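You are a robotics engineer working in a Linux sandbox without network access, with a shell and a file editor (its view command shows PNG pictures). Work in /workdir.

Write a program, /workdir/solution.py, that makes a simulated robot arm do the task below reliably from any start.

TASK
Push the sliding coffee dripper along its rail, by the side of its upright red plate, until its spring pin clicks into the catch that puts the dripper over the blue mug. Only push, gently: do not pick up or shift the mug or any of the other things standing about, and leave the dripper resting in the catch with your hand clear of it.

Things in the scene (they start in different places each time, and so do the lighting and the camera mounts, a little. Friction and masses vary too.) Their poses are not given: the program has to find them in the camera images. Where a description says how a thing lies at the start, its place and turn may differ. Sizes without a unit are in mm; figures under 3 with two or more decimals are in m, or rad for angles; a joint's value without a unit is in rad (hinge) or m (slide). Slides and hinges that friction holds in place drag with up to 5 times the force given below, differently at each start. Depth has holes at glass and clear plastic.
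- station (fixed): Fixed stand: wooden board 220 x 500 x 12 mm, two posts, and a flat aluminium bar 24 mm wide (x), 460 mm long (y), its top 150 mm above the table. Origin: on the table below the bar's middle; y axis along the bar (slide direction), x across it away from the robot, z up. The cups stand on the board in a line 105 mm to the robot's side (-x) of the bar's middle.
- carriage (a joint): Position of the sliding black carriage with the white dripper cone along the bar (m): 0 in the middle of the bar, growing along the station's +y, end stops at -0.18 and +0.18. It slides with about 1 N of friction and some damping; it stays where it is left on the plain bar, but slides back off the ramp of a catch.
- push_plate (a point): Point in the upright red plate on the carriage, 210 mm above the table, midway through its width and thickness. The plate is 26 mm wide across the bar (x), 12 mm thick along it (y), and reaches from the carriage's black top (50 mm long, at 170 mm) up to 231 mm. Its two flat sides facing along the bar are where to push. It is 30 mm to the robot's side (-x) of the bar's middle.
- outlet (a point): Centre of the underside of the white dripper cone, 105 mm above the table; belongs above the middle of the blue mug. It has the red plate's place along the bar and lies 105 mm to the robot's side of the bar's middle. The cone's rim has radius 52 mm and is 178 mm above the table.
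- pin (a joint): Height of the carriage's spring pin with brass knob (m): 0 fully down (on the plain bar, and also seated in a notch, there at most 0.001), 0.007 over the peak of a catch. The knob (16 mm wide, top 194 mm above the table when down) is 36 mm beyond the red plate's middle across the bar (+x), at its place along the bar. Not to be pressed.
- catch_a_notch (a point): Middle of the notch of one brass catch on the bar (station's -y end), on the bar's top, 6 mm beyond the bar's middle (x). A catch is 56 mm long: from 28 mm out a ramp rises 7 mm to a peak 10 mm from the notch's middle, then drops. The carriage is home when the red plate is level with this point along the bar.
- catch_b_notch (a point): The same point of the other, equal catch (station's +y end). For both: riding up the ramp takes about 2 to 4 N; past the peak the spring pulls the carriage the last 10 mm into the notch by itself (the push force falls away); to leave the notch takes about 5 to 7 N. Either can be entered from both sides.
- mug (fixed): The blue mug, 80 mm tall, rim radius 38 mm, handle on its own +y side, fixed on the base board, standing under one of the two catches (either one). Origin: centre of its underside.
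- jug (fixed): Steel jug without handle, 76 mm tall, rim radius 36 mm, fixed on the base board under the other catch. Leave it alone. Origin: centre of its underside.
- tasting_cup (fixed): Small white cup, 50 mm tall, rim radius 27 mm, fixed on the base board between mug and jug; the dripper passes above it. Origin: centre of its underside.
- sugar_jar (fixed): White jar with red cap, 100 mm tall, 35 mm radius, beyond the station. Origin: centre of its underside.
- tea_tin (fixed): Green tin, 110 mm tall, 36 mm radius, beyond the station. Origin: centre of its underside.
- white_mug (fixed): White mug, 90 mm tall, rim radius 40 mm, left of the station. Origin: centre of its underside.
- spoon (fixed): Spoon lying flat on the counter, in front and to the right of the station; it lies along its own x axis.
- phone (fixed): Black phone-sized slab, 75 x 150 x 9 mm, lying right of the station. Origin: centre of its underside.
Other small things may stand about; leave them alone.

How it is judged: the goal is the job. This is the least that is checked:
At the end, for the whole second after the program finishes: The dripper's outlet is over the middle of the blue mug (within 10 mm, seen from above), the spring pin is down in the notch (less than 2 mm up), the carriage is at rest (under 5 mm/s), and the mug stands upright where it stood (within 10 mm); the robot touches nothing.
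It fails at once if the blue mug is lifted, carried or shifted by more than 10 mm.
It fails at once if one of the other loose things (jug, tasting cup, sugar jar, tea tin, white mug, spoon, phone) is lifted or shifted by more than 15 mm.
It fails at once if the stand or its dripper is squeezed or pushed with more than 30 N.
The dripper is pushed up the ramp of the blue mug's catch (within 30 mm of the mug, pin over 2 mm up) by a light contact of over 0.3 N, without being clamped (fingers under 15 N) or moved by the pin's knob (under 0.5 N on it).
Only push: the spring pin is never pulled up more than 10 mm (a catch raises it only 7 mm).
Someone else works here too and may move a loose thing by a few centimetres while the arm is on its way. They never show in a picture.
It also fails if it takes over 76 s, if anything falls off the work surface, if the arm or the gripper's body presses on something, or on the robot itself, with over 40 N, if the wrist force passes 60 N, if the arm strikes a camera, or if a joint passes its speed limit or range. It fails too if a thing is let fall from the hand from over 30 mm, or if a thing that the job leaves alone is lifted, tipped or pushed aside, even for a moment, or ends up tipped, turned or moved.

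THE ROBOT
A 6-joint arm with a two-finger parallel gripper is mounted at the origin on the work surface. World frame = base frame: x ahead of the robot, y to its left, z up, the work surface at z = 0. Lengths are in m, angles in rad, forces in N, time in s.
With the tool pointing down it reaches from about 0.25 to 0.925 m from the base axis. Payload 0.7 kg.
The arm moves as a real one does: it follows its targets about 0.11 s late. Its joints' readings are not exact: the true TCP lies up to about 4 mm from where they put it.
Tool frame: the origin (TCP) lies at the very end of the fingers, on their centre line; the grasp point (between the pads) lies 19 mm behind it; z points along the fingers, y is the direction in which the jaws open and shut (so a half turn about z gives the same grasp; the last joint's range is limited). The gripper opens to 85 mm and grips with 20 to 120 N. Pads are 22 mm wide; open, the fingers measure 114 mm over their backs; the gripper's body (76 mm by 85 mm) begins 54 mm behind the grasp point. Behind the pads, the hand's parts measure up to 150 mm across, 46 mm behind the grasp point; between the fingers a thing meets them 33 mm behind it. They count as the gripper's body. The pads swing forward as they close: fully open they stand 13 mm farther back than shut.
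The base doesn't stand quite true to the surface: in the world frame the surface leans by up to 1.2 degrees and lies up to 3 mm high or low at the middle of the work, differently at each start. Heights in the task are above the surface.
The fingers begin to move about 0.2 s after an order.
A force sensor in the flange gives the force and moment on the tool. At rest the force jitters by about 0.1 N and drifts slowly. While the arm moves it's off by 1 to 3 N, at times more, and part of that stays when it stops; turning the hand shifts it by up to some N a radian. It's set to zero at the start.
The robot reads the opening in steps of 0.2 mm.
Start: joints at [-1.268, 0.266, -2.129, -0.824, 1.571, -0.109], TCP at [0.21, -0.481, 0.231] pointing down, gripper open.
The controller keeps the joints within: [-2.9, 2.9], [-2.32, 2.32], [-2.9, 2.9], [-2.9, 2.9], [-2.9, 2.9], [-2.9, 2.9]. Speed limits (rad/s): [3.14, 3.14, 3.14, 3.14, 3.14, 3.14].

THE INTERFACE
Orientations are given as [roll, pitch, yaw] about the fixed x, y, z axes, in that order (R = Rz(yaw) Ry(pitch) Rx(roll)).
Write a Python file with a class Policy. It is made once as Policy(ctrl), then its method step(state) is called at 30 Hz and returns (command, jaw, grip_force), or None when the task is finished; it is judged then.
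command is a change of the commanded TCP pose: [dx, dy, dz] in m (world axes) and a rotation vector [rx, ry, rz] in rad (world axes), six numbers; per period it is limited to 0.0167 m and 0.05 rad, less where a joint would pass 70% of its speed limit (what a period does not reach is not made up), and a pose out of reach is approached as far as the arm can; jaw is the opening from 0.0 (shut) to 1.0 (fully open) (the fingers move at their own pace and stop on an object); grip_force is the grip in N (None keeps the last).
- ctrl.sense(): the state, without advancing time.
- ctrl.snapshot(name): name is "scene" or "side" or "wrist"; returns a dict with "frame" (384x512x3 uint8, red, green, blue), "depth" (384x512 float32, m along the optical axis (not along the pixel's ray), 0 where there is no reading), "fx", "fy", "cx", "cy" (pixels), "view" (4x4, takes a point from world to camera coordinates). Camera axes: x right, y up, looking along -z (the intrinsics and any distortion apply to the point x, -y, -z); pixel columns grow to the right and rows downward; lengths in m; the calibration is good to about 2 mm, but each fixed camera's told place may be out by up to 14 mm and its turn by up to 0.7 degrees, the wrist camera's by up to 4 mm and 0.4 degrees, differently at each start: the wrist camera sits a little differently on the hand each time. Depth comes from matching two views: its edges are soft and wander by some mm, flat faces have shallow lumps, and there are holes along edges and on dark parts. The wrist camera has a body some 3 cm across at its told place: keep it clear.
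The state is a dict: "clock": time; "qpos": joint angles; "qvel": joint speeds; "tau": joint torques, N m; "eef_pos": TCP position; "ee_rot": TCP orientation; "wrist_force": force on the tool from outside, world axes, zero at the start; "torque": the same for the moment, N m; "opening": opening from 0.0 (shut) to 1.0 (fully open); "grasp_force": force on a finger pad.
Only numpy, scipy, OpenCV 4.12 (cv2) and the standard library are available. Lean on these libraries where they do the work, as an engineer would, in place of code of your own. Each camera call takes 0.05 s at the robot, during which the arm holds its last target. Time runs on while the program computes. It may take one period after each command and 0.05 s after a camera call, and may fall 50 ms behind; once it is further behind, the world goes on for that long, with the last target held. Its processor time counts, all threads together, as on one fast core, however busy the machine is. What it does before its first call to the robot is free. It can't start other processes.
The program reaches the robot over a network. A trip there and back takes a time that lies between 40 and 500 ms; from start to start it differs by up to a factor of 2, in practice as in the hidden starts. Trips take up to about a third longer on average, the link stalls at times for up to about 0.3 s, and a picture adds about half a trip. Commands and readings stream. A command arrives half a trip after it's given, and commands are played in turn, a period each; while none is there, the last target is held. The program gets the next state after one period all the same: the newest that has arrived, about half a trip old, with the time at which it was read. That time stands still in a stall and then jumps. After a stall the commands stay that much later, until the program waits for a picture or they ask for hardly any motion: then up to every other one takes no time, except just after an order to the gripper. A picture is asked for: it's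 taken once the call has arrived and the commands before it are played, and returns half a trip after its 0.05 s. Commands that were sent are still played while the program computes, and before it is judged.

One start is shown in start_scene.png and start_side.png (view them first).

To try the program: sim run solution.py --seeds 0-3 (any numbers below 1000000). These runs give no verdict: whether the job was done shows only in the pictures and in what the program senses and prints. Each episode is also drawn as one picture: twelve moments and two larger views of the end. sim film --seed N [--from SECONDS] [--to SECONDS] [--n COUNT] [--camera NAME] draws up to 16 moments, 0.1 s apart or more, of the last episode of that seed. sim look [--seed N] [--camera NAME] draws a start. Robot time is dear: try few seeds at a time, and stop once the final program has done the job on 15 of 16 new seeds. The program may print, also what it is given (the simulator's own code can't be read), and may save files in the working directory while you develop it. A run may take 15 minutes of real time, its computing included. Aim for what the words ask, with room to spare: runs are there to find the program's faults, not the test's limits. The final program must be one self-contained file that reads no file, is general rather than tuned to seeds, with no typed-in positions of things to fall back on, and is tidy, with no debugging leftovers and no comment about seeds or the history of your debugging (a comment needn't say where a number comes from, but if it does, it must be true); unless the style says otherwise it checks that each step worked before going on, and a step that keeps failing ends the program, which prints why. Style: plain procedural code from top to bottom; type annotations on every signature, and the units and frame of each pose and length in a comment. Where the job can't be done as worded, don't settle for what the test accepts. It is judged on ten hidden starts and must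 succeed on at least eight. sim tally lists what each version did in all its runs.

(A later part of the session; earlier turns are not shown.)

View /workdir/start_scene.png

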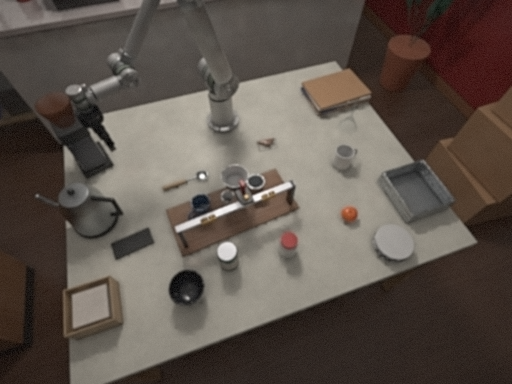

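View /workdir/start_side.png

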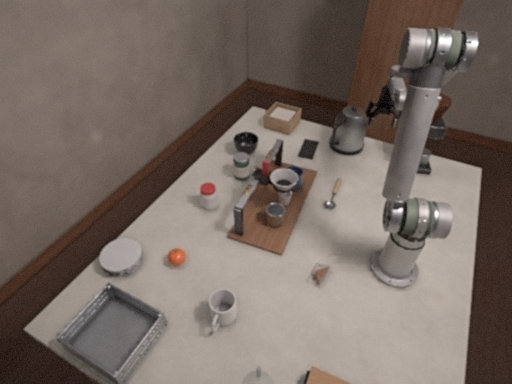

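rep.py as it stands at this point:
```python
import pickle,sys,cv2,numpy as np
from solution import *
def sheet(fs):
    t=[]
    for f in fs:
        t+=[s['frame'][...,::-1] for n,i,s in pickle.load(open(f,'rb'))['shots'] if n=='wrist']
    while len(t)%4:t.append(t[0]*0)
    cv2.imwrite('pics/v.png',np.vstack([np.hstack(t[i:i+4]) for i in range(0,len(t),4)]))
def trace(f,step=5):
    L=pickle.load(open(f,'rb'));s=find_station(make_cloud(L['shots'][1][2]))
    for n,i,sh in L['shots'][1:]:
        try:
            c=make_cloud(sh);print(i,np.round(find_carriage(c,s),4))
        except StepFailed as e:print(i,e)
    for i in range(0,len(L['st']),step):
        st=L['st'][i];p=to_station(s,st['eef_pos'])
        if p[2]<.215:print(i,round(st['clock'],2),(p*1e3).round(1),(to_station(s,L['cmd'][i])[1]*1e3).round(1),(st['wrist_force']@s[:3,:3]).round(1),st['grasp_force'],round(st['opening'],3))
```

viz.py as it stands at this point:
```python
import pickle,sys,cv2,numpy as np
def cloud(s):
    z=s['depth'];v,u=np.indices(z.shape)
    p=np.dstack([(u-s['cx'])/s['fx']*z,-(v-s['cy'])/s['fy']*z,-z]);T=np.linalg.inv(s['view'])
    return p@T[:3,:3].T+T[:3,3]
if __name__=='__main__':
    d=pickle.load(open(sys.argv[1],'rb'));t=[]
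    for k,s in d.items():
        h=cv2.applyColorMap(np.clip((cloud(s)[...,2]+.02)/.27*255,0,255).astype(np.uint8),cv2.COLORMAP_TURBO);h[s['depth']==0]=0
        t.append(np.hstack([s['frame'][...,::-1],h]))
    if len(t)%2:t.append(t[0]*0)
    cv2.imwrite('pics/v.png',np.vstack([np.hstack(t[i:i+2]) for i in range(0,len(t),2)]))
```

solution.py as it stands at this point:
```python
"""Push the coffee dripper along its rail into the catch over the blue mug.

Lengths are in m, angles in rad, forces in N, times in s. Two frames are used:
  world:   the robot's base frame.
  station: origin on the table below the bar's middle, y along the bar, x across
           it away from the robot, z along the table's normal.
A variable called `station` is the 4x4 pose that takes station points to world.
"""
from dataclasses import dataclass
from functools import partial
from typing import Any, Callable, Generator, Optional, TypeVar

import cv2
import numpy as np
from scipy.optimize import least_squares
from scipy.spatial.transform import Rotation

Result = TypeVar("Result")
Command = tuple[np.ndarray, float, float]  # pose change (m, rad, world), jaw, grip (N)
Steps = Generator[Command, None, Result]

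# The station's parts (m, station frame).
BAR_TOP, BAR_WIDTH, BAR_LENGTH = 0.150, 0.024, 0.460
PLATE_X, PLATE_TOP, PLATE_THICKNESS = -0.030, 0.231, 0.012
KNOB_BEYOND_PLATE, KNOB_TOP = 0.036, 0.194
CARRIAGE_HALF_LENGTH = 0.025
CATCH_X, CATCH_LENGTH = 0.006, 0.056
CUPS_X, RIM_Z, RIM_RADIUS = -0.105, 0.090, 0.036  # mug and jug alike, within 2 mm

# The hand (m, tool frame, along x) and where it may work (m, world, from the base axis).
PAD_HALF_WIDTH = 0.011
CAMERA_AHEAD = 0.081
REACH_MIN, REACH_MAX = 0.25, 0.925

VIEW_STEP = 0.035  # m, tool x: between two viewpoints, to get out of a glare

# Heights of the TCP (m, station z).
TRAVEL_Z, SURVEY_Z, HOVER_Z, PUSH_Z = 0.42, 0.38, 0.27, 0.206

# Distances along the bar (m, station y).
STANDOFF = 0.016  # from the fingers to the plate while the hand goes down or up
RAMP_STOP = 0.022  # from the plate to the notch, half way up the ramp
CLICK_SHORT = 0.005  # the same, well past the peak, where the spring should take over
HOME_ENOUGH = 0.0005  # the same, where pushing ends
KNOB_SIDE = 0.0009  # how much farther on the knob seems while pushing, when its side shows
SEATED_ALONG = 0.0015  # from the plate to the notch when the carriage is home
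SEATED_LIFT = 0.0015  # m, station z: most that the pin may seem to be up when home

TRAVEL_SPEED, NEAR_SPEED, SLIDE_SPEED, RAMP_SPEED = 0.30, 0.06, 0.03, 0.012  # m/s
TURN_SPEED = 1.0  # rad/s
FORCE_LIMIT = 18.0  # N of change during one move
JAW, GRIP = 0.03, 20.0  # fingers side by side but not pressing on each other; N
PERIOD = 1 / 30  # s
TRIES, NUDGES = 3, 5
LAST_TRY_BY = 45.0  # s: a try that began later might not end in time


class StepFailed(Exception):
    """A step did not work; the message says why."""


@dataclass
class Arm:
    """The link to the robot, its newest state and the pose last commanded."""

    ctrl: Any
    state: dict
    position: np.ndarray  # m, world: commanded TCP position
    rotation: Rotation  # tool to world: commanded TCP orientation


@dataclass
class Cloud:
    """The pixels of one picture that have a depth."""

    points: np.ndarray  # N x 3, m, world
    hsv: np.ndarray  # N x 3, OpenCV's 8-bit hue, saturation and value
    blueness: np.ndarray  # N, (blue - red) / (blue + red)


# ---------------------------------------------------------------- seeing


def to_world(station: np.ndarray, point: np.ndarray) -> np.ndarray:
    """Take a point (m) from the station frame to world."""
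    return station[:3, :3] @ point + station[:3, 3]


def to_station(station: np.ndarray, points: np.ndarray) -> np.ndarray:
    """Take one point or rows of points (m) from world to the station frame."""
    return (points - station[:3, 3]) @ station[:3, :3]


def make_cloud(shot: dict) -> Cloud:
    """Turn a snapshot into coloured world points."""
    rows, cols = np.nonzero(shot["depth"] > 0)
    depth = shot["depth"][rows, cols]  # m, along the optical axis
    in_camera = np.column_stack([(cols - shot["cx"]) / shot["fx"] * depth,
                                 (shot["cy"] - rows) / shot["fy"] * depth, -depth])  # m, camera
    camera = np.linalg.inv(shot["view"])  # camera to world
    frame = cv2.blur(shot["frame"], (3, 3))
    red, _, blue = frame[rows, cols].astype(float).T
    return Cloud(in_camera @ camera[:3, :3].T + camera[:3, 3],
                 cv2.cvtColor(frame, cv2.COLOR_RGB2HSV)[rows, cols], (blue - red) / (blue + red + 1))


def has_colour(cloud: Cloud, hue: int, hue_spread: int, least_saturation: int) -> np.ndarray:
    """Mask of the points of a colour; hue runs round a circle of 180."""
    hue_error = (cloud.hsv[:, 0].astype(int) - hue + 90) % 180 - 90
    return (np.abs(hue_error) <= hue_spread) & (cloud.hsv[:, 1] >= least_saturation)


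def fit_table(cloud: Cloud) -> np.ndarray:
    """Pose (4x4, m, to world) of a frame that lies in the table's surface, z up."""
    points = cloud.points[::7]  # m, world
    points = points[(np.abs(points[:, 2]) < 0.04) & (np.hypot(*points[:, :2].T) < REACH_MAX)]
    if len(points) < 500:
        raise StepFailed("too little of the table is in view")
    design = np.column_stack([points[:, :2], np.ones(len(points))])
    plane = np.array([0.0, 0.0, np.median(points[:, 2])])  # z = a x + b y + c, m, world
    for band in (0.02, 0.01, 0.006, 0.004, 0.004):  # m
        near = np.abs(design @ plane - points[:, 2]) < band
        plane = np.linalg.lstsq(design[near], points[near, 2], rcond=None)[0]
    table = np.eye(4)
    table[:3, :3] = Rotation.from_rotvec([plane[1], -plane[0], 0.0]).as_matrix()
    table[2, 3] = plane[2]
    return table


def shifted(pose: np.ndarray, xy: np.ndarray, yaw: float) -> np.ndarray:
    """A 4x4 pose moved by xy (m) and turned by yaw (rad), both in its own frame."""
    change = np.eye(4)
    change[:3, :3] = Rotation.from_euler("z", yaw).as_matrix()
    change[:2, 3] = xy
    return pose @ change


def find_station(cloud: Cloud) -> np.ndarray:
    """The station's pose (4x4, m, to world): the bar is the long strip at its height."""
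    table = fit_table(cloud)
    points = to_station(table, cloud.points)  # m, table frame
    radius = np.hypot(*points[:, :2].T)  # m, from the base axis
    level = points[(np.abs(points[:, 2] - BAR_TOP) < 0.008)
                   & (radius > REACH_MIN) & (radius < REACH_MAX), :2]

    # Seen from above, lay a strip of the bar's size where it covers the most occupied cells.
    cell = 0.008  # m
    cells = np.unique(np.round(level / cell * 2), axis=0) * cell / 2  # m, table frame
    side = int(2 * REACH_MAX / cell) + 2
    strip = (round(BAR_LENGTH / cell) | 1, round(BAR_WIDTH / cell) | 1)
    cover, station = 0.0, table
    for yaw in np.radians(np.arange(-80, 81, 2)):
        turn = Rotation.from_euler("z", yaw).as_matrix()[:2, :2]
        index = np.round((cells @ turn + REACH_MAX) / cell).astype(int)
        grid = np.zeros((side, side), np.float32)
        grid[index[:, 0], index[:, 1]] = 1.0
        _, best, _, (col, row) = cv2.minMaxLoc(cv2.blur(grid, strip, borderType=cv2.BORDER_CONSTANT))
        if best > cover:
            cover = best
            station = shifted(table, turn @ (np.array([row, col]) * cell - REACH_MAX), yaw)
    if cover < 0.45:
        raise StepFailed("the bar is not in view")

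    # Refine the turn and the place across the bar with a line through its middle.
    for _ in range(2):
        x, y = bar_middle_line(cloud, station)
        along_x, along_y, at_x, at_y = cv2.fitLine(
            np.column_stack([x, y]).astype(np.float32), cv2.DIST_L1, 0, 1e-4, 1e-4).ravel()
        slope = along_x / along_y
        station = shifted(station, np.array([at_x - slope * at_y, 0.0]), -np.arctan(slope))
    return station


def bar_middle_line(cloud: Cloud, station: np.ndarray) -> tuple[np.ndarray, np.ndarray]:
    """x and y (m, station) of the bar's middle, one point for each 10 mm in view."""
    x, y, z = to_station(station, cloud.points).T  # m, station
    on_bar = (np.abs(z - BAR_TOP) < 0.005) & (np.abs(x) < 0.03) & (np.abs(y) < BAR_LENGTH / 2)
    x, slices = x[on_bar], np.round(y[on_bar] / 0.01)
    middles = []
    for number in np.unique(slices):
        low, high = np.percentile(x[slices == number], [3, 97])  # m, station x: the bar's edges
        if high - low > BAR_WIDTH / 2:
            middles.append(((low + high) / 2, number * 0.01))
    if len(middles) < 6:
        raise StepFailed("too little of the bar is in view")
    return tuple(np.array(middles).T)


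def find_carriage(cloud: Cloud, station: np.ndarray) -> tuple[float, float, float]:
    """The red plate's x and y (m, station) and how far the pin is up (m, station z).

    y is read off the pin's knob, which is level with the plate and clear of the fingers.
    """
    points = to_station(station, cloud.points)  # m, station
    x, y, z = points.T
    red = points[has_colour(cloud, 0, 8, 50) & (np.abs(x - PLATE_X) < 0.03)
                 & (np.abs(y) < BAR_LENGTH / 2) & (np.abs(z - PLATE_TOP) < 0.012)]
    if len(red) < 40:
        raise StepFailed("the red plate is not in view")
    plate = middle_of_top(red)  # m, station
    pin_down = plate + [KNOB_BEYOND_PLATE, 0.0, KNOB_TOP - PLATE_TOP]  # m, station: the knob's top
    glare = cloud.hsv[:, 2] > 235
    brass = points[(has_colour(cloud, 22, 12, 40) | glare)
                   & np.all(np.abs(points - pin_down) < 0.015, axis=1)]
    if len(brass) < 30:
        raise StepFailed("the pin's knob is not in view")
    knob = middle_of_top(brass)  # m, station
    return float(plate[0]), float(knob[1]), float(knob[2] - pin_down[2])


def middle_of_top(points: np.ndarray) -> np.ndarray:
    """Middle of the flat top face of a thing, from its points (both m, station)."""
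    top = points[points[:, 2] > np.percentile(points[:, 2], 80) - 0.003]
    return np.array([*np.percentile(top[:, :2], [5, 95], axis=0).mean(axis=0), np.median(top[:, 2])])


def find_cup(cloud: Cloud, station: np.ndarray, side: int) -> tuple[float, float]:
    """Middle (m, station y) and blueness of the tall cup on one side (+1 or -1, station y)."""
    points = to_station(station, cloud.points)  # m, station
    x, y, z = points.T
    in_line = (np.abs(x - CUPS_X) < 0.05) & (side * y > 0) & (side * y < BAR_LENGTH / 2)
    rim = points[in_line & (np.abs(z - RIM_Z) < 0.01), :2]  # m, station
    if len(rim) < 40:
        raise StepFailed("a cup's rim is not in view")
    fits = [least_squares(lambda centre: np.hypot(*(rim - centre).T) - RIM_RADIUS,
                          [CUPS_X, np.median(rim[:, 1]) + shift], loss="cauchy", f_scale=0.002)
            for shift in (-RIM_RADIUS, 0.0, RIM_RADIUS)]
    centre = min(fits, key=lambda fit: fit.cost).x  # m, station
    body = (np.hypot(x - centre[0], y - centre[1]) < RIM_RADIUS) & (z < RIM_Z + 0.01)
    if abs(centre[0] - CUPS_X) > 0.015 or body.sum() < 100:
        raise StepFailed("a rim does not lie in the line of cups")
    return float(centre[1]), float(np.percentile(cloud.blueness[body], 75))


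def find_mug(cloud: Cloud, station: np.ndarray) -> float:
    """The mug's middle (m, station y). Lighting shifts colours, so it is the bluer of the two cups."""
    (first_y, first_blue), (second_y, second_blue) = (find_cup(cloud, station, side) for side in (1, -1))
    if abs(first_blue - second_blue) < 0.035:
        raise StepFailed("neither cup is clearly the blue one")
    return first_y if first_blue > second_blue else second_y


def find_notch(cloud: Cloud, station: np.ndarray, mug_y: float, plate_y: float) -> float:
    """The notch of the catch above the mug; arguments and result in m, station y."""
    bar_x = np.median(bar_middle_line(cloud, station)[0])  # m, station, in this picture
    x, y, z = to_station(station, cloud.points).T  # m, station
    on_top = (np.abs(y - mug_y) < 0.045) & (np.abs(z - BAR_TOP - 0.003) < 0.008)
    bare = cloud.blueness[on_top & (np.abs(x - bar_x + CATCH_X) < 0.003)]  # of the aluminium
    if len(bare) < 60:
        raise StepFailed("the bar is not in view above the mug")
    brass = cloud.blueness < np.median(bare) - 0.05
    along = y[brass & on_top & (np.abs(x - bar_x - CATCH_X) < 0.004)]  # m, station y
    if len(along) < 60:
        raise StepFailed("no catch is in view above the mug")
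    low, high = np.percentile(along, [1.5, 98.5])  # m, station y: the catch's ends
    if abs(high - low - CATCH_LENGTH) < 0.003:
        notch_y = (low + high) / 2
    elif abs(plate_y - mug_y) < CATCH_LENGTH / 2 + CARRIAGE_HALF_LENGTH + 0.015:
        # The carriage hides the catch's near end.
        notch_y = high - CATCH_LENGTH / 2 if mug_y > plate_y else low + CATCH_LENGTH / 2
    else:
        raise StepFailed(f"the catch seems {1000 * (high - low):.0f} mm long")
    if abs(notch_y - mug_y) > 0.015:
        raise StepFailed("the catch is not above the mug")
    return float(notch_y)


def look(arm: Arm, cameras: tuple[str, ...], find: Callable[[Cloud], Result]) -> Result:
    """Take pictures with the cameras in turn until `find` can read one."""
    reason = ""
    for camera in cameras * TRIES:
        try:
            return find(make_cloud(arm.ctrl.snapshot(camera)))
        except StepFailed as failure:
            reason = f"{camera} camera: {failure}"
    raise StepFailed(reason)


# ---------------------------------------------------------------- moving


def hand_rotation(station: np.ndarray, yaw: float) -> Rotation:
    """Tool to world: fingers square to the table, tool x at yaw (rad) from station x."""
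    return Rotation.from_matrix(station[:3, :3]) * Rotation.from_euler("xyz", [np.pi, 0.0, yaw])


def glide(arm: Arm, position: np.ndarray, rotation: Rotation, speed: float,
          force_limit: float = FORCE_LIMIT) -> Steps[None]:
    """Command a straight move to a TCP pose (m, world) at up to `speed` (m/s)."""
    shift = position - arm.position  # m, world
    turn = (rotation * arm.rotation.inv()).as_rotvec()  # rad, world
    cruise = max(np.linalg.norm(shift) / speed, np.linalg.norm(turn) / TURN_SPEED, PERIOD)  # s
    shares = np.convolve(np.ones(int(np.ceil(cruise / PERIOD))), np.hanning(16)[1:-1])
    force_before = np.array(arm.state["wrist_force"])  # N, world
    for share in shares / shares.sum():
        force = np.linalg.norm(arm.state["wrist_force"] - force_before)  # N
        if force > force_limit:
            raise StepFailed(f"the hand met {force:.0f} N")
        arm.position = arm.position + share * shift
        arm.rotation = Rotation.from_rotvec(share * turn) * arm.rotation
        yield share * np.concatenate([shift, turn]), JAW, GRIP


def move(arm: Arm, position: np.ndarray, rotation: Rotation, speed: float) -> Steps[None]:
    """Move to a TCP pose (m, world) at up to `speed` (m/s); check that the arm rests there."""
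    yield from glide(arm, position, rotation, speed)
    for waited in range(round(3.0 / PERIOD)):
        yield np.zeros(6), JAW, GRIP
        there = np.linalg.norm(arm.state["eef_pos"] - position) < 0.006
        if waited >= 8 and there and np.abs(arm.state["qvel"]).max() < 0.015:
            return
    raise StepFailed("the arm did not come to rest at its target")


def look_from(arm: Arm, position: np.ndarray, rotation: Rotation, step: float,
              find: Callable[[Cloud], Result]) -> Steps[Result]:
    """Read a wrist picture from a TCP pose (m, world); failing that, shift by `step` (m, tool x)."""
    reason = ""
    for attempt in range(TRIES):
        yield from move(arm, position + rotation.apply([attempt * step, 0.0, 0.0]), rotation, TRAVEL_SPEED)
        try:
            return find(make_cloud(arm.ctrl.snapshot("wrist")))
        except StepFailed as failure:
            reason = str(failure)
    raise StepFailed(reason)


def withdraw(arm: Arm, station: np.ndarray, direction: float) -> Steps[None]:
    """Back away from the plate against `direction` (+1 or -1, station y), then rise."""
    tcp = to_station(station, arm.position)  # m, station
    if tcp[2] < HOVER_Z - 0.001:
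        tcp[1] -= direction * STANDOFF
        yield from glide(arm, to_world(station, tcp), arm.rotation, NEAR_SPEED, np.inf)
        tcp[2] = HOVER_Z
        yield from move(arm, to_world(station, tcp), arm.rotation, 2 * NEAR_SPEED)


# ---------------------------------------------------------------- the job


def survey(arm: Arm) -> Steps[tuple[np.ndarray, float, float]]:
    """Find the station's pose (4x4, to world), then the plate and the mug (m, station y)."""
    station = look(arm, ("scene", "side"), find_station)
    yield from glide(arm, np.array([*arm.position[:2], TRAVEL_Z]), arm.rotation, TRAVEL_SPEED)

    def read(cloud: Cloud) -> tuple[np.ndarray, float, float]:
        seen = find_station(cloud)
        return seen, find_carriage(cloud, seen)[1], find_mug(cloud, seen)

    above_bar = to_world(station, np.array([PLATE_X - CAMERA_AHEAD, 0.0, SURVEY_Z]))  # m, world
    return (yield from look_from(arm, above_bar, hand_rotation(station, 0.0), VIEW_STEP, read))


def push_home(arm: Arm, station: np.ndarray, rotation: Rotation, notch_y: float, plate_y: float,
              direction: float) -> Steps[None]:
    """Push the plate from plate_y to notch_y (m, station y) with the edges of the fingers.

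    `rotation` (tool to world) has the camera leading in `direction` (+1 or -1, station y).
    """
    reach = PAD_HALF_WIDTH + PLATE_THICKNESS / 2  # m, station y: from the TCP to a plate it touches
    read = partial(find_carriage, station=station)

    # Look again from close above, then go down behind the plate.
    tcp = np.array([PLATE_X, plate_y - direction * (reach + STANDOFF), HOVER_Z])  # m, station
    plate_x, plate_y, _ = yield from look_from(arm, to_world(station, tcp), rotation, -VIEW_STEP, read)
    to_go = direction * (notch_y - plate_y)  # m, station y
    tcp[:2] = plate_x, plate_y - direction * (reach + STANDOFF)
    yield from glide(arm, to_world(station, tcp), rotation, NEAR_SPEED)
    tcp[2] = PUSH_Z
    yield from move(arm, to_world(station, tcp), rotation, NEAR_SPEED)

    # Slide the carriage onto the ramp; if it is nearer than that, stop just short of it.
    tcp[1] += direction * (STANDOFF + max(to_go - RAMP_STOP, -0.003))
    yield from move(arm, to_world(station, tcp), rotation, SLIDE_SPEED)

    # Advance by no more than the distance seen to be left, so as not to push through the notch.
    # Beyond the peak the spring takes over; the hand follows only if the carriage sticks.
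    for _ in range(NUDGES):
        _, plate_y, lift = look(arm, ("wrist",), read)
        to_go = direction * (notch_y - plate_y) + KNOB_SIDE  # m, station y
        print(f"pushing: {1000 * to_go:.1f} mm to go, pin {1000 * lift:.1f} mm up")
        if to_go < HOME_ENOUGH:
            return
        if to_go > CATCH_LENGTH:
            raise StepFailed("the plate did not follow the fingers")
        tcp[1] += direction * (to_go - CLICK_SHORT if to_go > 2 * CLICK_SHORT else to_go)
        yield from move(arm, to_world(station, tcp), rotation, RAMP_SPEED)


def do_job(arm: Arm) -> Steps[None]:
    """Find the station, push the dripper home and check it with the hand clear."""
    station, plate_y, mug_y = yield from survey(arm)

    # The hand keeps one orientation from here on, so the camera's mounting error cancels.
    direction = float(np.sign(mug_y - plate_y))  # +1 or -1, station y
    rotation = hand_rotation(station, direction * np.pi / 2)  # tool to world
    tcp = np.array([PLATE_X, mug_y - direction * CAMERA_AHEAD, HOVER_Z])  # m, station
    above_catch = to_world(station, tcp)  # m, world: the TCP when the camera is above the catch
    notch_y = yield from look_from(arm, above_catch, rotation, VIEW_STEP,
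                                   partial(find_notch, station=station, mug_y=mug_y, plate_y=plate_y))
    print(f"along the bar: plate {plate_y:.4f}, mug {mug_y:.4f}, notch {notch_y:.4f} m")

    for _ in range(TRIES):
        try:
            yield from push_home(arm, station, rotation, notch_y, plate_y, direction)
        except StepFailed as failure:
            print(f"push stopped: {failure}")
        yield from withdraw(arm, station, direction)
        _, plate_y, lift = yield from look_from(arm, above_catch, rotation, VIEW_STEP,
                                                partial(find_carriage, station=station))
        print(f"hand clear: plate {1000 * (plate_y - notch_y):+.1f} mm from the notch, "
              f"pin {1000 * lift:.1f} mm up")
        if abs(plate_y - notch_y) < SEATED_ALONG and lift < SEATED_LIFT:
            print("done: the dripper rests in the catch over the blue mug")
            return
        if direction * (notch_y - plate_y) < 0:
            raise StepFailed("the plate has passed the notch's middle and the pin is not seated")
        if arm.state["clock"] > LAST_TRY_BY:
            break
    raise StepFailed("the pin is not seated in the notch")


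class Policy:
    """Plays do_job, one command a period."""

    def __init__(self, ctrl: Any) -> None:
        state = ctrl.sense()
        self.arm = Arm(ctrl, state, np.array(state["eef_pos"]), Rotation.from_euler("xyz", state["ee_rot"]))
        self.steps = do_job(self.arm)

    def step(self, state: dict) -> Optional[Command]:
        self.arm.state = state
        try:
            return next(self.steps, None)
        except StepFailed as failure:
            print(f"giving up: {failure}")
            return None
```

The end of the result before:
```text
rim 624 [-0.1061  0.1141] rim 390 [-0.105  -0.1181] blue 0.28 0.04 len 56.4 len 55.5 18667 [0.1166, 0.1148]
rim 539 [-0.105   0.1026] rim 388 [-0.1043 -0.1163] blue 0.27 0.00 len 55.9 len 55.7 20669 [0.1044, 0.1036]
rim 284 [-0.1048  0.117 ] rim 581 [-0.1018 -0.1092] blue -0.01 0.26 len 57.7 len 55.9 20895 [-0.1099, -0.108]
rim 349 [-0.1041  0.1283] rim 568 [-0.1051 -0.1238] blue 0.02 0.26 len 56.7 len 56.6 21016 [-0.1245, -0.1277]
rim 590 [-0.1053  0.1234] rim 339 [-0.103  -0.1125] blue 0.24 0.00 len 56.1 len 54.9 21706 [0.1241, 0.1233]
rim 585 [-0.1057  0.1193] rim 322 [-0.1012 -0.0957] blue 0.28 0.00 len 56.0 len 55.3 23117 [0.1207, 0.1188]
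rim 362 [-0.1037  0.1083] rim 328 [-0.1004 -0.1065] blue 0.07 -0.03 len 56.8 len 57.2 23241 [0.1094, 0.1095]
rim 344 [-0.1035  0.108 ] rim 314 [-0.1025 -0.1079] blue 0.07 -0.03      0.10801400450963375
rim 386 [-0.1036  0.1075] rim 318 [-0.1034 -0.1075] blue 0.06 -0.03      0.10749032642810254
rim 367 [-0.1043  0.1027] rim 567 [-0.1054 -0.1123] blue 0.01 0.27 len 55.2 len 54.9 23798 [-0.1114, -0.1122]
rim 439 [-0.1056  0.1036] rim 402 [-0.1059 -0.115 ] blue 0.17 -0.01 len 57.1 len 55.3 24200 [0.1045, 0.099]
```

```bash
cd /workdir; sim run solution.py --seeds 100,200,201,202,203 | grep -v drawn
```

```text
seed 100: ran (26.51 s, 0.05 s of it while the program computed)
  peaks (forces smoothed over 0.04 s; joint_speed as a share of its limit): {'wrist_N': 4.74, 'joint_speed': 0.3}
  printed:
    along the bar: plate 0.0296, mug 0.1083, notch 0.1077 m
    pushing: 24.1 mm to go, pin 0.3 mm up
    pushing: -0.3 mm to go, pin -0.6 mm up
    hand clear: plate +0.1 mm from the notch, pin 0.1 mm up
    done: the dripper rests in the catch over the blue mug
seed 200: ran (35.71 s)
  peaks (forces smoothed over 0.04 s; joint_speed as a share of its limit): {'wrist_N': 7.0, 'joint_speed': 0.3}
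  printed:
    along the bar: plate -0.0217, mug 0.1122, notch 0.1107 m
    pushing: 21.6 mm to go, pin 1.8 mm up
    pushing: 1.8 mm to go, pin 1.0 mm up
    pushing: 1.9 mm to go, pin 1.0 mm up
    pushing: 0.9 mm to go, pin 0.3 mm up
    pushing: 0.1 mm to go, pin -0.5 mm up
    hand clear: plate -0.8 mm from the notch, pin -0.1 mm up
    done: the dripper rests in the catch over the blue mug
seed 201: ran (31.04 s)
  peaks (forces smoothed over 0.04 s; joint_speed as a share of its limit): {'wrist_N': 9.38, 'joint_speed': 0.3}
  printed:
    along the bar: plate 0.0067, mug 0.1311, notch 0.1348 m
    pushing: 22.9 mm to go, pin 1.8 mm up
    pushing: 4.4 mm to go, pin 3.2 mm up
    pushing: -0.0 mm to go, pin -0.3 mm up
    hand clear: plate -0.3 mm from the notch, pin -0.2 mm up
    done: the dripper rests in the catch over the blue mug
seed 202: ran (28.56 s, 0.06 s of it while the program computed)
  peaks (forces smoothed over 0.04 s; joint_speed as a share of its limit): {'wrist_N': 7.63, 'joint_speed': 0.31}
  printed:
    along the bar: plate 0.0086, mug -0.1147, notch -0.1145 m
    pushing: 24.2 mm to go, pin -3.6 mm up
    pushing: 2.7 mm to go, pin -4.2 mm up
    pushing: 2.1 mm to go, pin -3.9 mm up
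    pushing: -0.1 mm to go, pin -6.0 mm up
    hand clear: plate +0.6 mm from the notch, pin 0.6 mm up
    done: the dripper rests in the catch over the blue mug
seed 203: ran (32.91 s, 0.06 s of it while the program computed)
  peaks (forces smoothed over 0.04 s; joint_speed as a share of its limit): {'wrist_N': 7.69, 'joint_speed': 0.29}
  printed:
    along the bar: plate -0.0095, mug 0.1289, notch 0.1294 m
    pushing: 23.0 mm to go, pin 1.6 mm up
    pushing: 4.6 mm to go, pin 3.1 mm up
    pushing: 0.4 mm to go, pin -0.2 mm up
    hand clear: plate -0.8 mm from the notch, pin 0.0 mm up
    done: the dripper rests in the catch over the blue mug
5 run
```

```bash
cd /workdir; cat solution.py logger.txt > dev.py; sim run dev.py --seeds 202 | grep data/ > /tmp/f; python3 - <<'E'
from rep import *
L=pickle.load(open(open('/tmp/f').read().strip(),'rb'));s=find_station(make_cloud(L['shots'][1][2]));t=[]
for n,i,sh in L['shots'][3:7]:
    c=make_cloud(sh);P=to_station(s,c.points);x,y,z=P.T
    m=has_colour(c,0,8,50)&(abs(x-PLATE_X)<.03)&(abs(z-PLATE_TOP)<.012)
    print(np.round(find_carriage(c,s),4),middle_of_top(P[m]).round(4),np.histogram(z[m],np.arange(.219,.244,.002))[0],np.percentile(c.hsv[m&(z>.236)],[10,50,90],axis=0).T.ravel() if (m&(z>.236)).any() else '',np.median(c.hsv[m],0))
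    im=sh['frame'][...,::-1].copy();k=np.zeros(im.shape[:2],bool);k[sh['depth']>0]=m&(z>.235);im2=im.copy();im2[k]=(0,255,0)
    t.append(np.vstack([cv2.resize(a[150:330,170:350],None,fx=2.5,fy=2.5) for a in(im,im2)]))
cv2.imwrite('pics/v.png',np.hstack(t))
E
```

View /workdir/pics/v.png

```text
[-0.024   0.0095 -0.0002] [-0.024   0.0086  0.2289] [ 27  37  50  71 334 291   1   0   0   0   2   1] [  7.2   8.    8.   71.4  73.   80.2 101.6 108.  111.2] [  0. 135. 162.]
[-0.0248 -0.0911 -0.0036] [-0.0248 -0.0866  0.2323] [ 128  166  176  450 1122  121  117  106  115   89   68   55] [  0.  178.  179.   55.   77.  106.3  34.   86.  104. ] [  0. 122. 112.]
[-0.0245 -0.1127 -0.0042] [-0.0245 -0.1067  0.2343] [ 156  184  241  564 1030  110  105  113  118   85   78   90] [  0.  178.  179.   60.   87.  116.   42.4  86.  104. ] [  0. 124. 113.]
[-0.0248 -0.1133 -0.0039] [-0.0248 -0.1077  0.2335] [ 130  166  212  516 1049  109  117  114  111   90   72   61] [  0.  177.  179.   55.   75.  106.1  41.   87.  103.1] [  0. 122. 114.]
```

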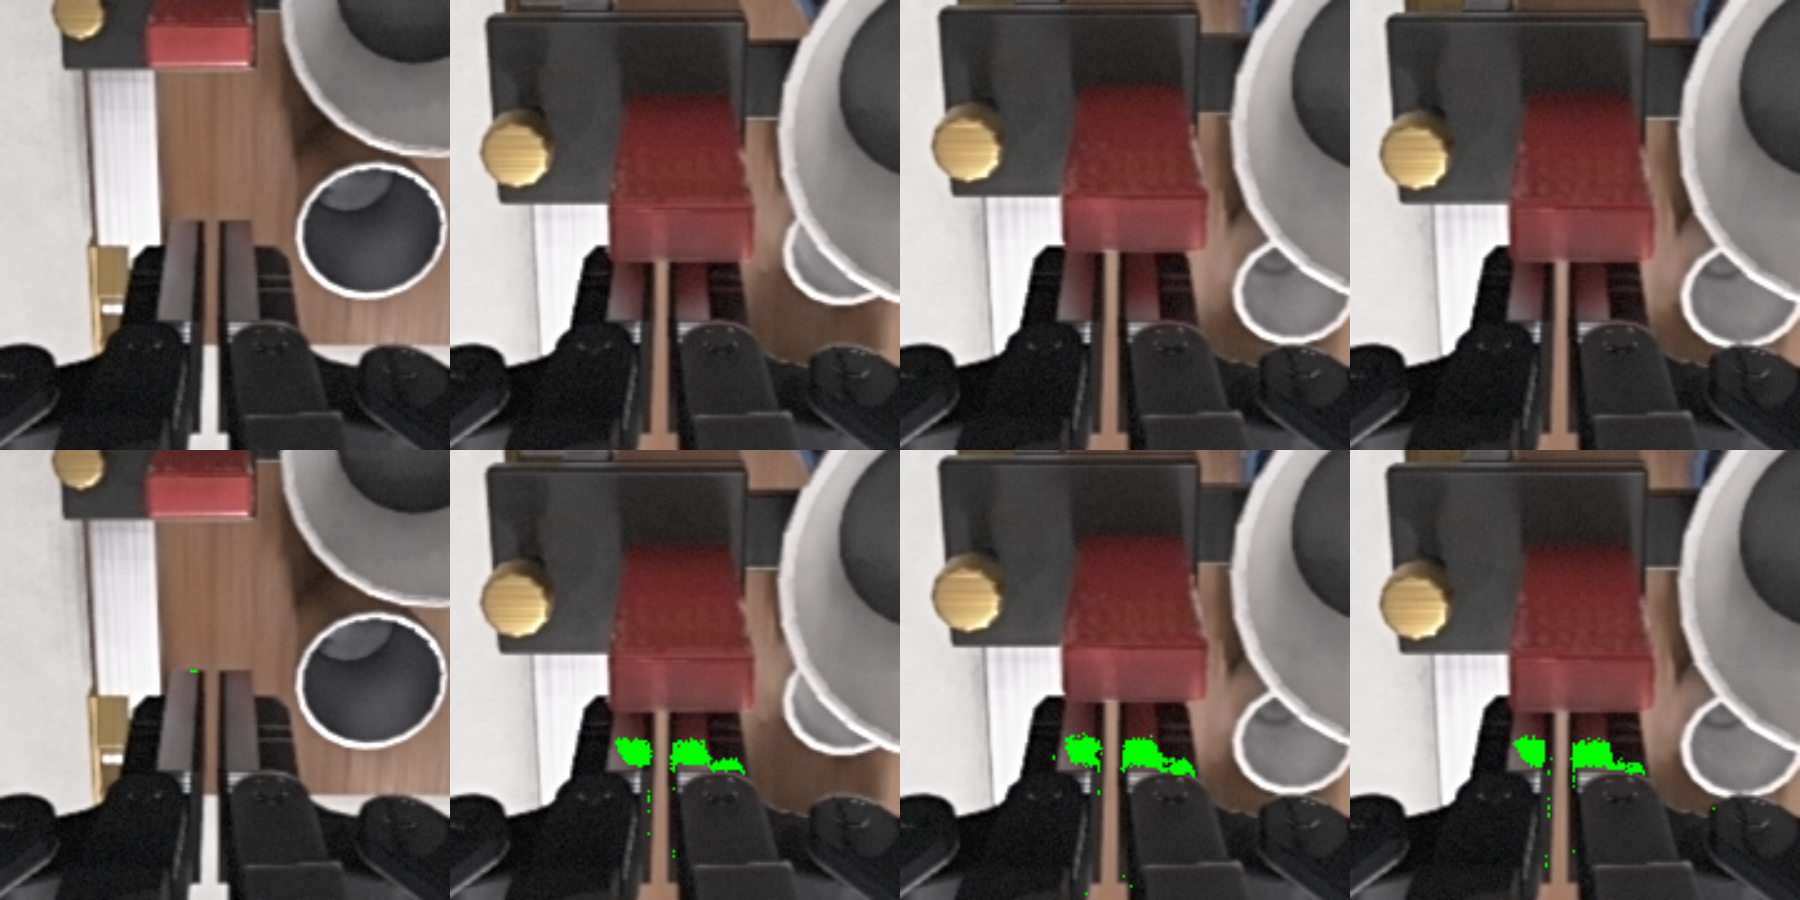

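```bash
cd /workdir; cp solution.py /tmp/old.py; python3 - <<'E'
s=open('solution.py').read()
a='''    top = points[points[:, 2] > np.percentile(points[:, 2], 80) - 0.003]
'''
assert a in s
s=s.replace(a,'''    heights = np.sort(points[:, 2])
    crowd = np.searchsorted(heights, heights + 0.002) - np.searchsorted(heights, heights - 0.002)
    top = points[np.abs(points[:, 2] - heights[np.argmax(crowd)]) < 0.0025]  # the densest level
''').replace("np.all(np.abs(points - pin_down) < 0.015, axis=1)","np.all(np.abs(points - pin_down) < [0.015, 0.02, 0.015], axis=1)")
open('solution.py','w').write(s)
import sys,glob,pickle;sys.path.insert(0,'/tmp')
import old,solution as n,numpy as np
for f in sorted(glob.glob('data/r_*')):
    S=[n.make_cloud(x[2]) for x in pickle.load(open(f,'rb'))['shots']]
    if len(S)<6:continue
    s=n.find_station(S[1]);R=np.array([n.find_carriage(c,s) for c in S[3:]])*1e3;O=np.array([old.find_carriage(c,s) for c in S[3:]])*1e3
    print(f[7:12],'dy',(R-O)[:,1].round(1),'dx',(R-O)[0,0].round(1),'lift',R[:,2].round(1),'side',(R[-2,1]-R[-1,1]).round(1))
E
```

```text
18667 dy [-0.1 -0.  -0.  -0.   0.1] dx -0.1 lift [ 0.   1.5  2.8  0.  -0. ] side 1.2
20669 dy [ 0.  -0.   0.   0.   0.3] dx 0.0 lift [-0.2  1.4  2.8  0.2  0.1] side 1.0
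20895 dy [-0.1 -0.  -0.   0. ] dx 0.0 lift [-0.2  1.4 -0.1 -0.1] side -0.9
21016 dy [ 0.  -0.  -0.  -0.1 -0. ] dx 0.0 lift [-0.1  3.4  3.3  0.8  0.7] side -1.0
21706 dy [-0.   0.   0.1 -0. ] dx -0.0 lift [-0.3  2.3  1.1  0.8] side 1.0
23117 dy [0.  0.  0.  0.1 0.1 0. ] dx -0.0 lift [0.  2.2 3.5 0.9 0.1 0.1] side 1.5
23316 dy [-0.   0.   0.1  0.1  0.   0. ] dx 0.0 lift [-0.2  1.2  2.8  2.3  0.5  0.6] side -1.6
23798 dy [ 0.   0.1 -0.  -0.  -0.1] dx -0.1 lift [0.1 2.4 3.6 0.5 0.6] side -1.5
24200 dy [ 0.   0.1  0.   0.1 -0. ] dx 0.0 lift [-0.3  0.9  1.  -0.3 -0.5] side 1.2
```

```bash
cd /workdir; sed -i 's/KNOB_SIDE = 0.0009/KNOB_SIDE = 0.0012/' solution.py; sim run solution.py --seeds 300-303 | grep -v drawn
```

```text
seed 300: ran (31.94 s, 0.05 s of it while the program computed)
  peaks (forces smoothed over 0.04 s; joint_speed as a share of its limit): {'wrist_N': 7.22, 'joint_speed': 0.29}
  printed:
    along the bar: plate -0.0126, mug 0.1218, notch 0.1247 m
    pushing: 24.1 mm to go, pin 2.2 mm up
    pushing: 1.6 mm to go, pin 1.1 mm up
    pushing: 1.8 mm to go, pin 1.2 mm up
    pushing: 1.0 mm to go, pin 0.4 mm up
    pushing: 0.3 mm to go, pin 0.3 mm up
    hand clear: plate -0.1 mm from the notch, pin 0.1 mm up
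    done: the dripper rests in the catch over the blue mug
seed 301: ran (30.9 s)
  peaks (forces smoothed over 0.04 s; joint_speed as a share of its limit): {'wrist_N': 9.96, 'joint_speed': 0.3}
  printed:
    along the bar: plate -0.0263, mug 0.1157, notch 0.1141 m
    pushing: 25.8 mm to go, pin 0.7 mm up
    pushing: 3.2 mm to go, pin 2.6 mm up
    pushing: -0.2 mm to go, pin -0.0 mm up
    hand clear: plate +0.1 mm from the notch, pin -0.3 mm up
    done: the dripper rests in the catch over the blue mug
seed 302: ran (29.46 s)
  peaks (forces smoothed over 0.04 s; joint_speed as a share of its limit): {'wrist_N': 6.8, 'joint_speed': 0.3}
  printed:
    along the bar: plate 0.0214, mug 0.1383, notch 0.1386 m
    pushing: 25.8 mm to go, pin 0.9 mm up
    pushing: -0.5 mm to go, pin 0.1 mm up
    hand clear: plate +0.4 mm from the notch, pin -0.1 mm up
    done: the dripper rests in the catch over the blue mug
seed 303: ran (29.42 s, 0.05 s of it while the program computed)
  peaks (forces smoothed over 0.04 s; joint_speed as a share of its limit): {'wrist_N': 8.2, 'joint_speed': 0.3}
  printed:
    along the bar: plate 0.0013, mug -0.1292, notch -0.1298 m
    pushing: 20.6 mm to go, pin 3.2 mm up
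    pushing: 4.4 mm to go, pin 2.1 mm up
    pushing: 0.7 mm to go, pin -0.4 mm up
    pushing: 0.8 mm to go, pin -0.4 mm up
    pushing: 0.2 mm to go, pin 0.1 mm up
    hand clear: plate -0.4 mm from the notch, pin 0.1 mm up
    done: the dripper rests in the catch over the blue mug
4 run
```

```bash
cd /workdir; sim run solution.py --seeds 304-309 | grep -v drawn
```

```text
seed 304: ran (23.91 s, 0.05 s of it while the program computed)
  peaks (forces smoothed over 0.04 s; joint_speed as a share of its limit): {'wrist_N': 6.15, 'joint_speed': 0.3}
  printed:
    along the bar: plate -0.0020, mug 0.0948, notch 0.1003 m
    pushing: 19.6 mm to go, pin 3.7 mm up
    pushing: 0.2 mm to go, pin 0.2 mm up
    hand clear: plate -0.5 mm from the notch, pin 0.1 mm up
    done: the dripper rests in the catch over the blue mug
seed 305: ran (24.31 s, 0.05 s of it while the program computed)
  peaks (forces smoothed over 0.04 s; joint_speed as a share of its limit): {'wrist_N': 5.48, 'joint_speed': 0.29}
  printed:
    along the bar: plate 0.0299, mug 0.1248, notch 0.1300 m
    pushing: 22.3 mm to go, pin 2.4 mm up
    pushing: 0.1 mm to go, pin -0.0 mm up
    hand clear: plate -0.1 mm from the notch, pin -0.1 mm up
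    done: the dripper rests in the catch over the blue mug
seed 306: ran (25.97 s, 0.07 s of it while the program computed)
  peaks (forces smoothed over 0.04 s; joint_speed as a share of its limit): {'wrist_N': 8.0, 'joint_speed': 0.32}
  printed:
    along the bar: plate -0.0297, mug -0.0999, notch -0.0964 m
    pushing: 24.0 mm to go, pin 1.3 mm up
    pushing: 3.8 mm to go, pin 2.6 mm up
    pushing: 1.0 mm to go, pin 0.2 mm up
    pushing: 0.2 mm to go, pin -0.4 mm up
    hand clear: plate -0.7 mm from the notch, pin -0.3 mm up
    done: the dripper rests in the catch over the blue mug
seed 307: ran (29.81 s, 0.05 s of it while the program computed)
  peaks (forces smoothed over 0.04 s; joint_speed as a share of its limit): {'wrist_N': 8.94, 'joint_speed': 0.31}
  printed:
    along the bar: plate -0.0134, mug -0.1317, notch -0.1327 m
    pushing: 20.0 mm to go, pin 3.3 mm up
    pushing: 1.3 mm to go, pin -0.5 mm up
    pushing: 1.3 mm to go, pin -0.5 mm up
    pushing: 1.6 mm to go, pin -0.5 mm up
    pushing: 1.0 mm to go, pin -0.5 mm up
    hand clear: plate +0.7 mm from the notch, pin -0.3 mm up
    done: the dripper rests in the catch over the blue mug
seed 308: ran (38.14 s)
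  peaks (forces smoothed over 0.04 s; joint_speed as a share of its limit): {'wrist_N': 7.65, 'joint_speed': 0.3}
  printed:
    along the bar: plate -0.0021, mug -0.1293, notch -0.1402 m
    pushing: 18.3 mm to go, pin 4.2 mm up
    pushing: 2.2 mm to go, pin -0.1 mm up
    pushing: 2.0 mm to go, pin -0.2 mm up
    pushing: 1.6 mm to go, pin -0.1 mm up
    pushing: 0.2 mm to go, pin 0.6 mm up
    hand clear: plate +0.4 mm from the notch, pin 0.4 mm up
    done: the dripper rests in the catch over the blue mug
seed 309: ran (28.76 s)
  peaks (forces smoothed over 0.04 s; joint_speed as a share of its limit): {'wrist_N': 8.76, 'joint_speed': 0.31}
  printed:
    along the bar: plate 0.0303, mug -0.1170, notch -0.1202 m
    pushing: 20.2 mm to go, pin 3.3 mm up
    pushing: 3.6 mm to go, pin 2.9 mm up
    pushing: 0.9 mm to go, pin 0.4 mm up
    pushing: 0.4 mm to go, pin -0.0 mm up
    hand clear: plate -0.3 mm from the notch, pin -0.1 mm up
    done: the dripper rests in the catch over the blue mug
6 run
```

```bash
cd /workdir; sim run solution.py --seeds 310-315 | grep -v drawn; python3 - <<'E'
import cv2,glob,numpy as np
t=[]
for k in range(300,316):
    im=cv2.imread(glob.glob('pics/film_*_%d.png'%k)[0]);a=im[675:]
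    p=np.hstack([cv2.resize(a[:260,60:540],(277,150)),cv2.resize(a[130:370,720:1040],(200,150))]);p=cv2.resize(p,None,fx=1.4,fy=1.4)
    cv2.putText(p,str(k),(4,20),0,.7,(0,255,255),2);t.append(p)
t+=[t[0]*0]*2
cv2.imwrite('pics/v.png',np.vstack([np.hstack(t[i:i+3]) for i in range(0,18,3)]))
E
sim tally solution.py
```

View /workdir/pics/v.png

```text
seed 310: ran (28.32 s, 0.07 s of it while the program computed)
  peaks (forces smoothed over 0.04 s; joint_speed as a share of its limit): {'wrist_N': 6.7, 'joint_speed': 0.31}
  printed:
    along the bar: plate -0.0372, mug -0.1297, notch -0.1318 m
    pushing: 20.5 mm to go, pin 2.8 mm up
    pushing: 0.2 mm to go, pin -0.2 mm up
    hand clear: plate +0.0 mm from the notch, pin -0.4 mm up
    done: the dripper rests in the catch over the blue mug
seed 311: ran (31.12 s)
  peaks (forces smoothed over 0.04 s; joint_speed as a share of its limit): {'wrist_N': 8.84, 'joint_speed': 0.3}
  printed:
    along the bar: plate -0.0310, mug -0.1031, notch -0.1090 m
    pushing: 22.7 mm to go, pin 2.6 mm up
    pushing: 3.3 mm to go, pin 1.5 mm up
    pushing: 0.9 mm to go, pin -0.2 mm up
    pushing: 0.7 mm to go, pin -0.2 mm up
    pushing: -0.1 mm to go, pin 0.4 mm up
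    hand clear: plate -0.6 mm from the notch, pin 0.2 mm up
    done: the dripper rests in the catch over the blue mug
seed 312: ran (35.25 s)
  peaks (forces smoothed over 0.04 s; joint_speed as a share of its limit): {'wrist_N': 10.21, 'joint_speed': 0.3}
  printed:
    along the bar: plate 0.0141, mug 0.1343, notch 0.1408 m
    pushing: 22.8 mm to go, pin 2.5 mm up
    pushing: 3.8 mm to go, pin 2.3 mm up
    pushing: 0.8 mm to go, pin -0.1 mm up
    pushing: 0.5 mm to go, pin -0.1 mm up
    pushing: -0.1 mm to go, pin 0.3 mm up
    hand clear: plate +0.4 mm from the notch, pin 0.1 mm up
    done: the dripper rests in the catch over the blue mug
seed 313: ran (35.54 s)
  peaks (forces smoothed over 0.04 s; joint_speed as a share of its limit): {'wrist_N': 8.37, 'joint_speed': 0.3}
  printed:
    along the bar: plate 0.0308, mug -0.1241, notch -0.1308 m
    pushing: 18.7 mm to go, pin 4.1 mm up
    pushing: 2.0 mm to go, pin 1.0 mm up
    pushing: 1.8 mm to go, pin 1.0 mm up
    pushing: 1.1 mm to go, pin -0.0 mm up
    pushing: 0.2 mm to go, pin 0.1 mm up
    hand clear: plate +0.1 mm from the notch, pin 0.1 mm up
    done: the dripper rests in the catch over the blue mug
seed 314: ran (29.37 s)
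  peaks (forces smoothed over 0.04 s; joint_speed as a share of its limit): {'wrist_N': 6.59, 'joint_speed': 0.3}
  printed:
    along the bar: plate -0.0351, mug -0.1220, notch -0.1277 m
    pushing: 20.9 mm to go, pin 2.8 mm up
    pushing: 1.2 mm to go, pin 0.6 mm up
    pushing: 1.4 mm to go, pin 0.6 mm up
    pushing: 1.3 mm to go, pin 0.5 mm up
    pushing: 0.6 mm to go, pin -0.0 mm up
    hand clear: plate +0.3 mm from the notch, pin -0.1 mm up
    done: the dripper rests in the catch over the blue mug
seed 315: ran (30.95 s)
  peaks (forces smoothed over 0.04 s; joint_speed as a share of its limit): {'wrist_N': 9.85, 'joint_speed': 0.3}
  printed:
    along the bar: plate 0.0118, mug -0.1073, notch -0.1078 m
    pushing: 23.8 mm to go, pin 1.8 mm up
    pushing: 3.9 mm to go, pin 2.4 mm up
    pushing: 0.7 mm to go, pin -0.1 mm up
    pushing: 0.6 mm to go, pin -0.1 mm up
    pushing: 0.2 mm to go, pin -0.0 mm up
    hand clear: plate +0.2 mm from the notch, pin -0.0 mm up
    done: the dripper rests in the catch over the blue mug
6 run
version 1, probe0.py: 1 runs, on seeds 1; peak wrist force 0 N, highest fall 0 mm, largest shift of a thing to be left alone 0 mm
version 2, probe1.py: 3 runs, on seeds 1-3; peak wrist force 2 N, highest fall 0 mm, largest shift of a thing to be left alone 0 mm
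version 3, dev.py: 2 runs, on seeds 1-2; peak wrist force 9 N, highest fall 0 mm, largest shift of a thing to be left alone 0 mm
version 4, dev.py: 4 runs, on seeds 2-5; peak wrist force 10 N, highest fall 0 mm, largest shift of a thing to be left alone 0 mm
version 5, dev.py: 4 runs, on seeds 3,6-8; peak wrist force 10 N, highest fall 0 mm, largest shift of a thing to be left alone 0 mm
version 6, dev.py: 1 runs, on seeds 6; peak wrist force 10 N, highest fall 0 mm, largest shift of a thing to be left alone 0 mm
version 7, solution.py: 4 runs, on seeds 100-103; peak wrist force 10 N, highest fall 0 mm, largest shift of a thing to be left alone 0 mm
version 8, dev.py: 1 runs, on seeds 100; peak wrist force 2 N, highest fall 0 mm, largest shift of a thing to be left alone 0 mm
version 9, solution.py: 5 runs, on seeds 100,200-203; peak wrist force 9 N, highest fall 0 mm, largest shift of a thing to be left alone 0 mm
version 10, dev.py: 1 runs, on seeds 202; peak wrist force 8 N, highest fall 0 mm, largest shift of a thing to be left alone 0 mm
version 11, solution.py as it stands: 16 runs, on seeds 300-315; peak wrist force 10 N, highest fall 0 mm, largest shift of a thing to be left alone 0 mm
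```

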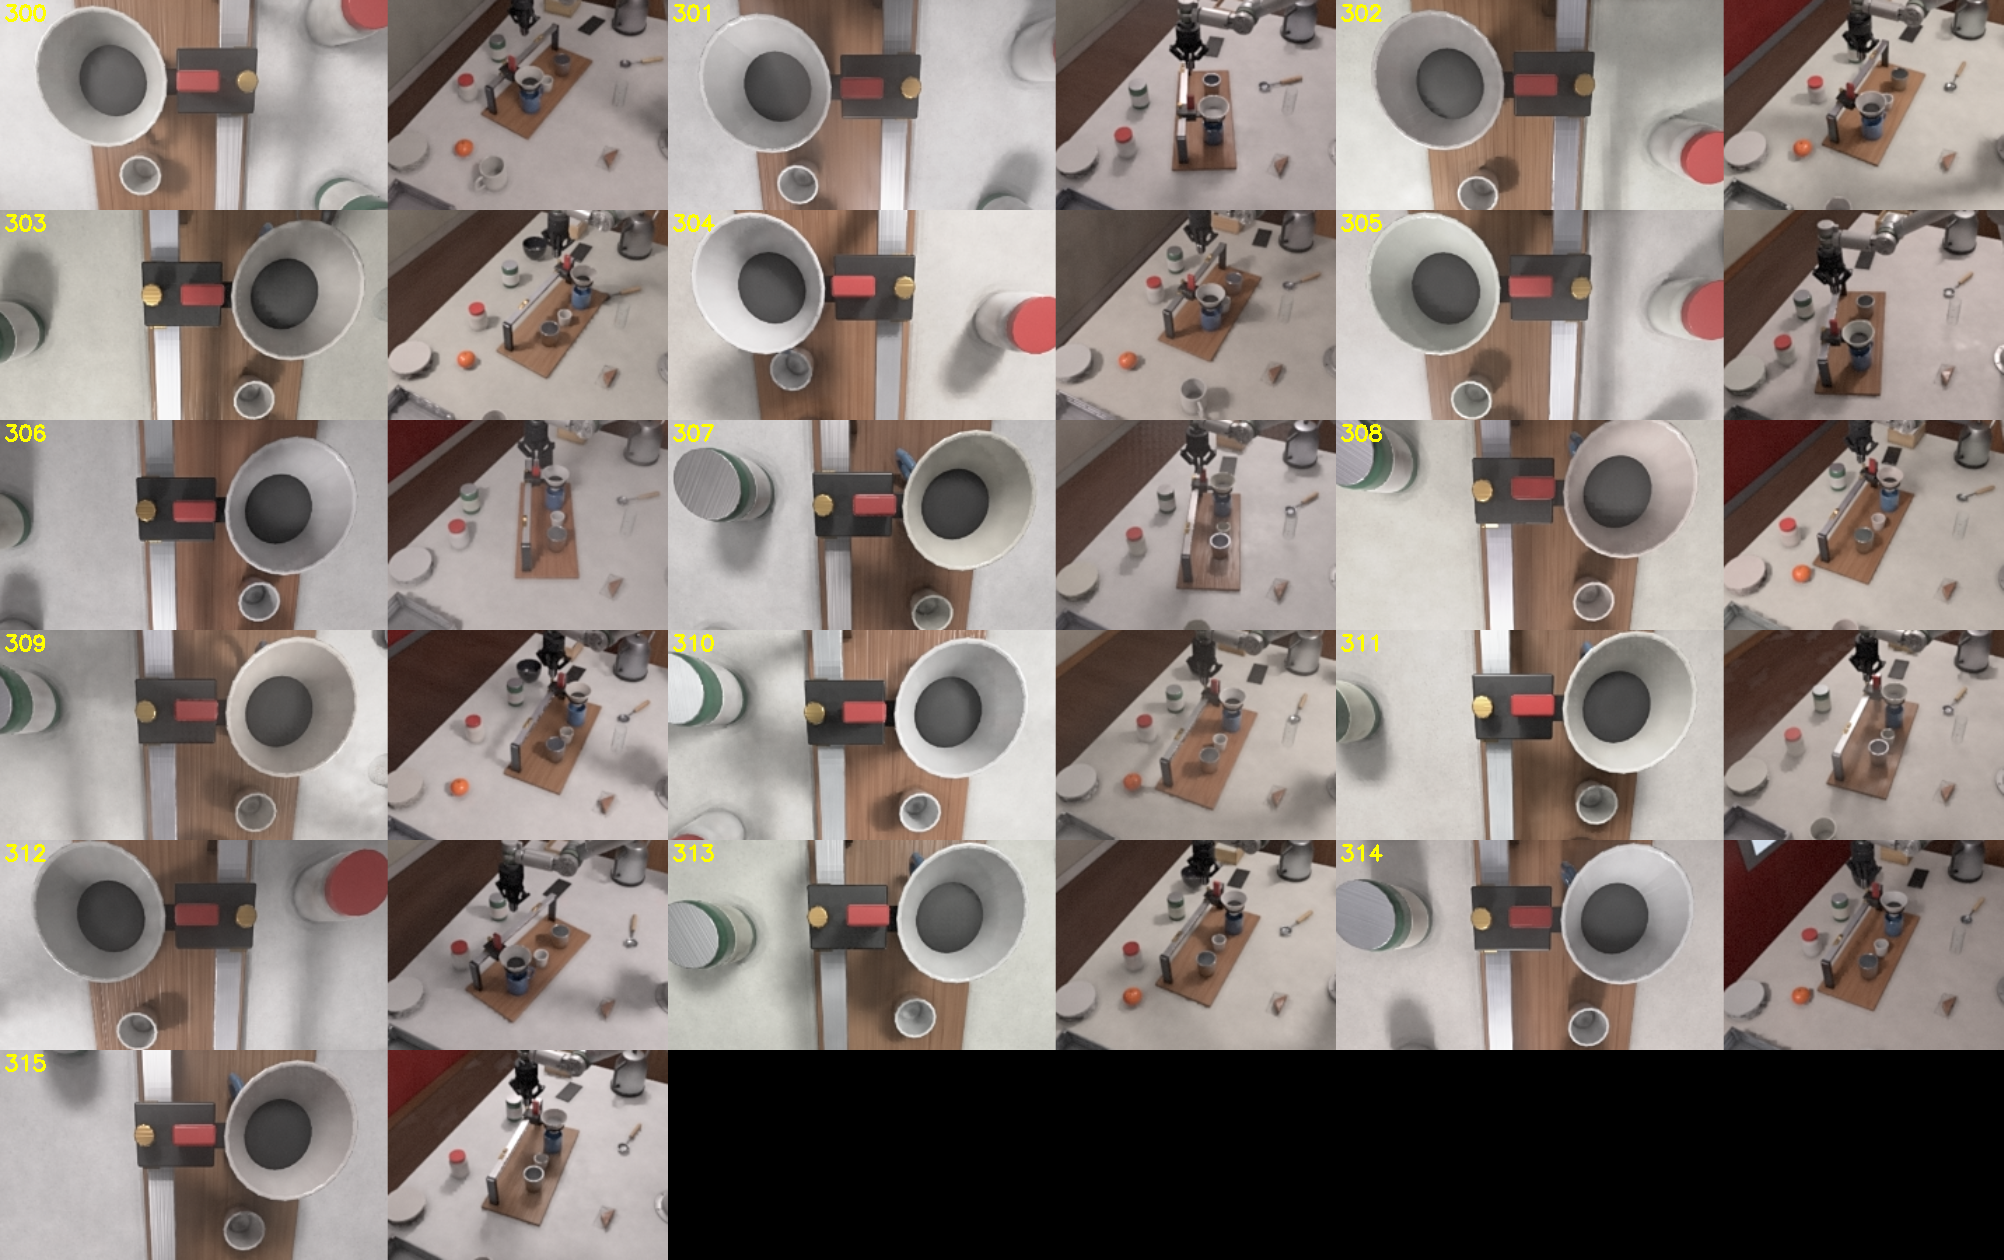

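```bash
cd /workdir; rm -rf dev.py logger.txt probe0.py probe1.py an.py rep.py viz.py data __pycache__; ls; sim tally solution.py | tail -1
```

```text
pics
solution.py
start_scene.png
start_side.png
version 11, solution.py as it stands: 16 runs, on seeds 300-315; peak wrist force 10 N, highest fall 0 mm, largest shift of a thing to be left alone 0 mm
```

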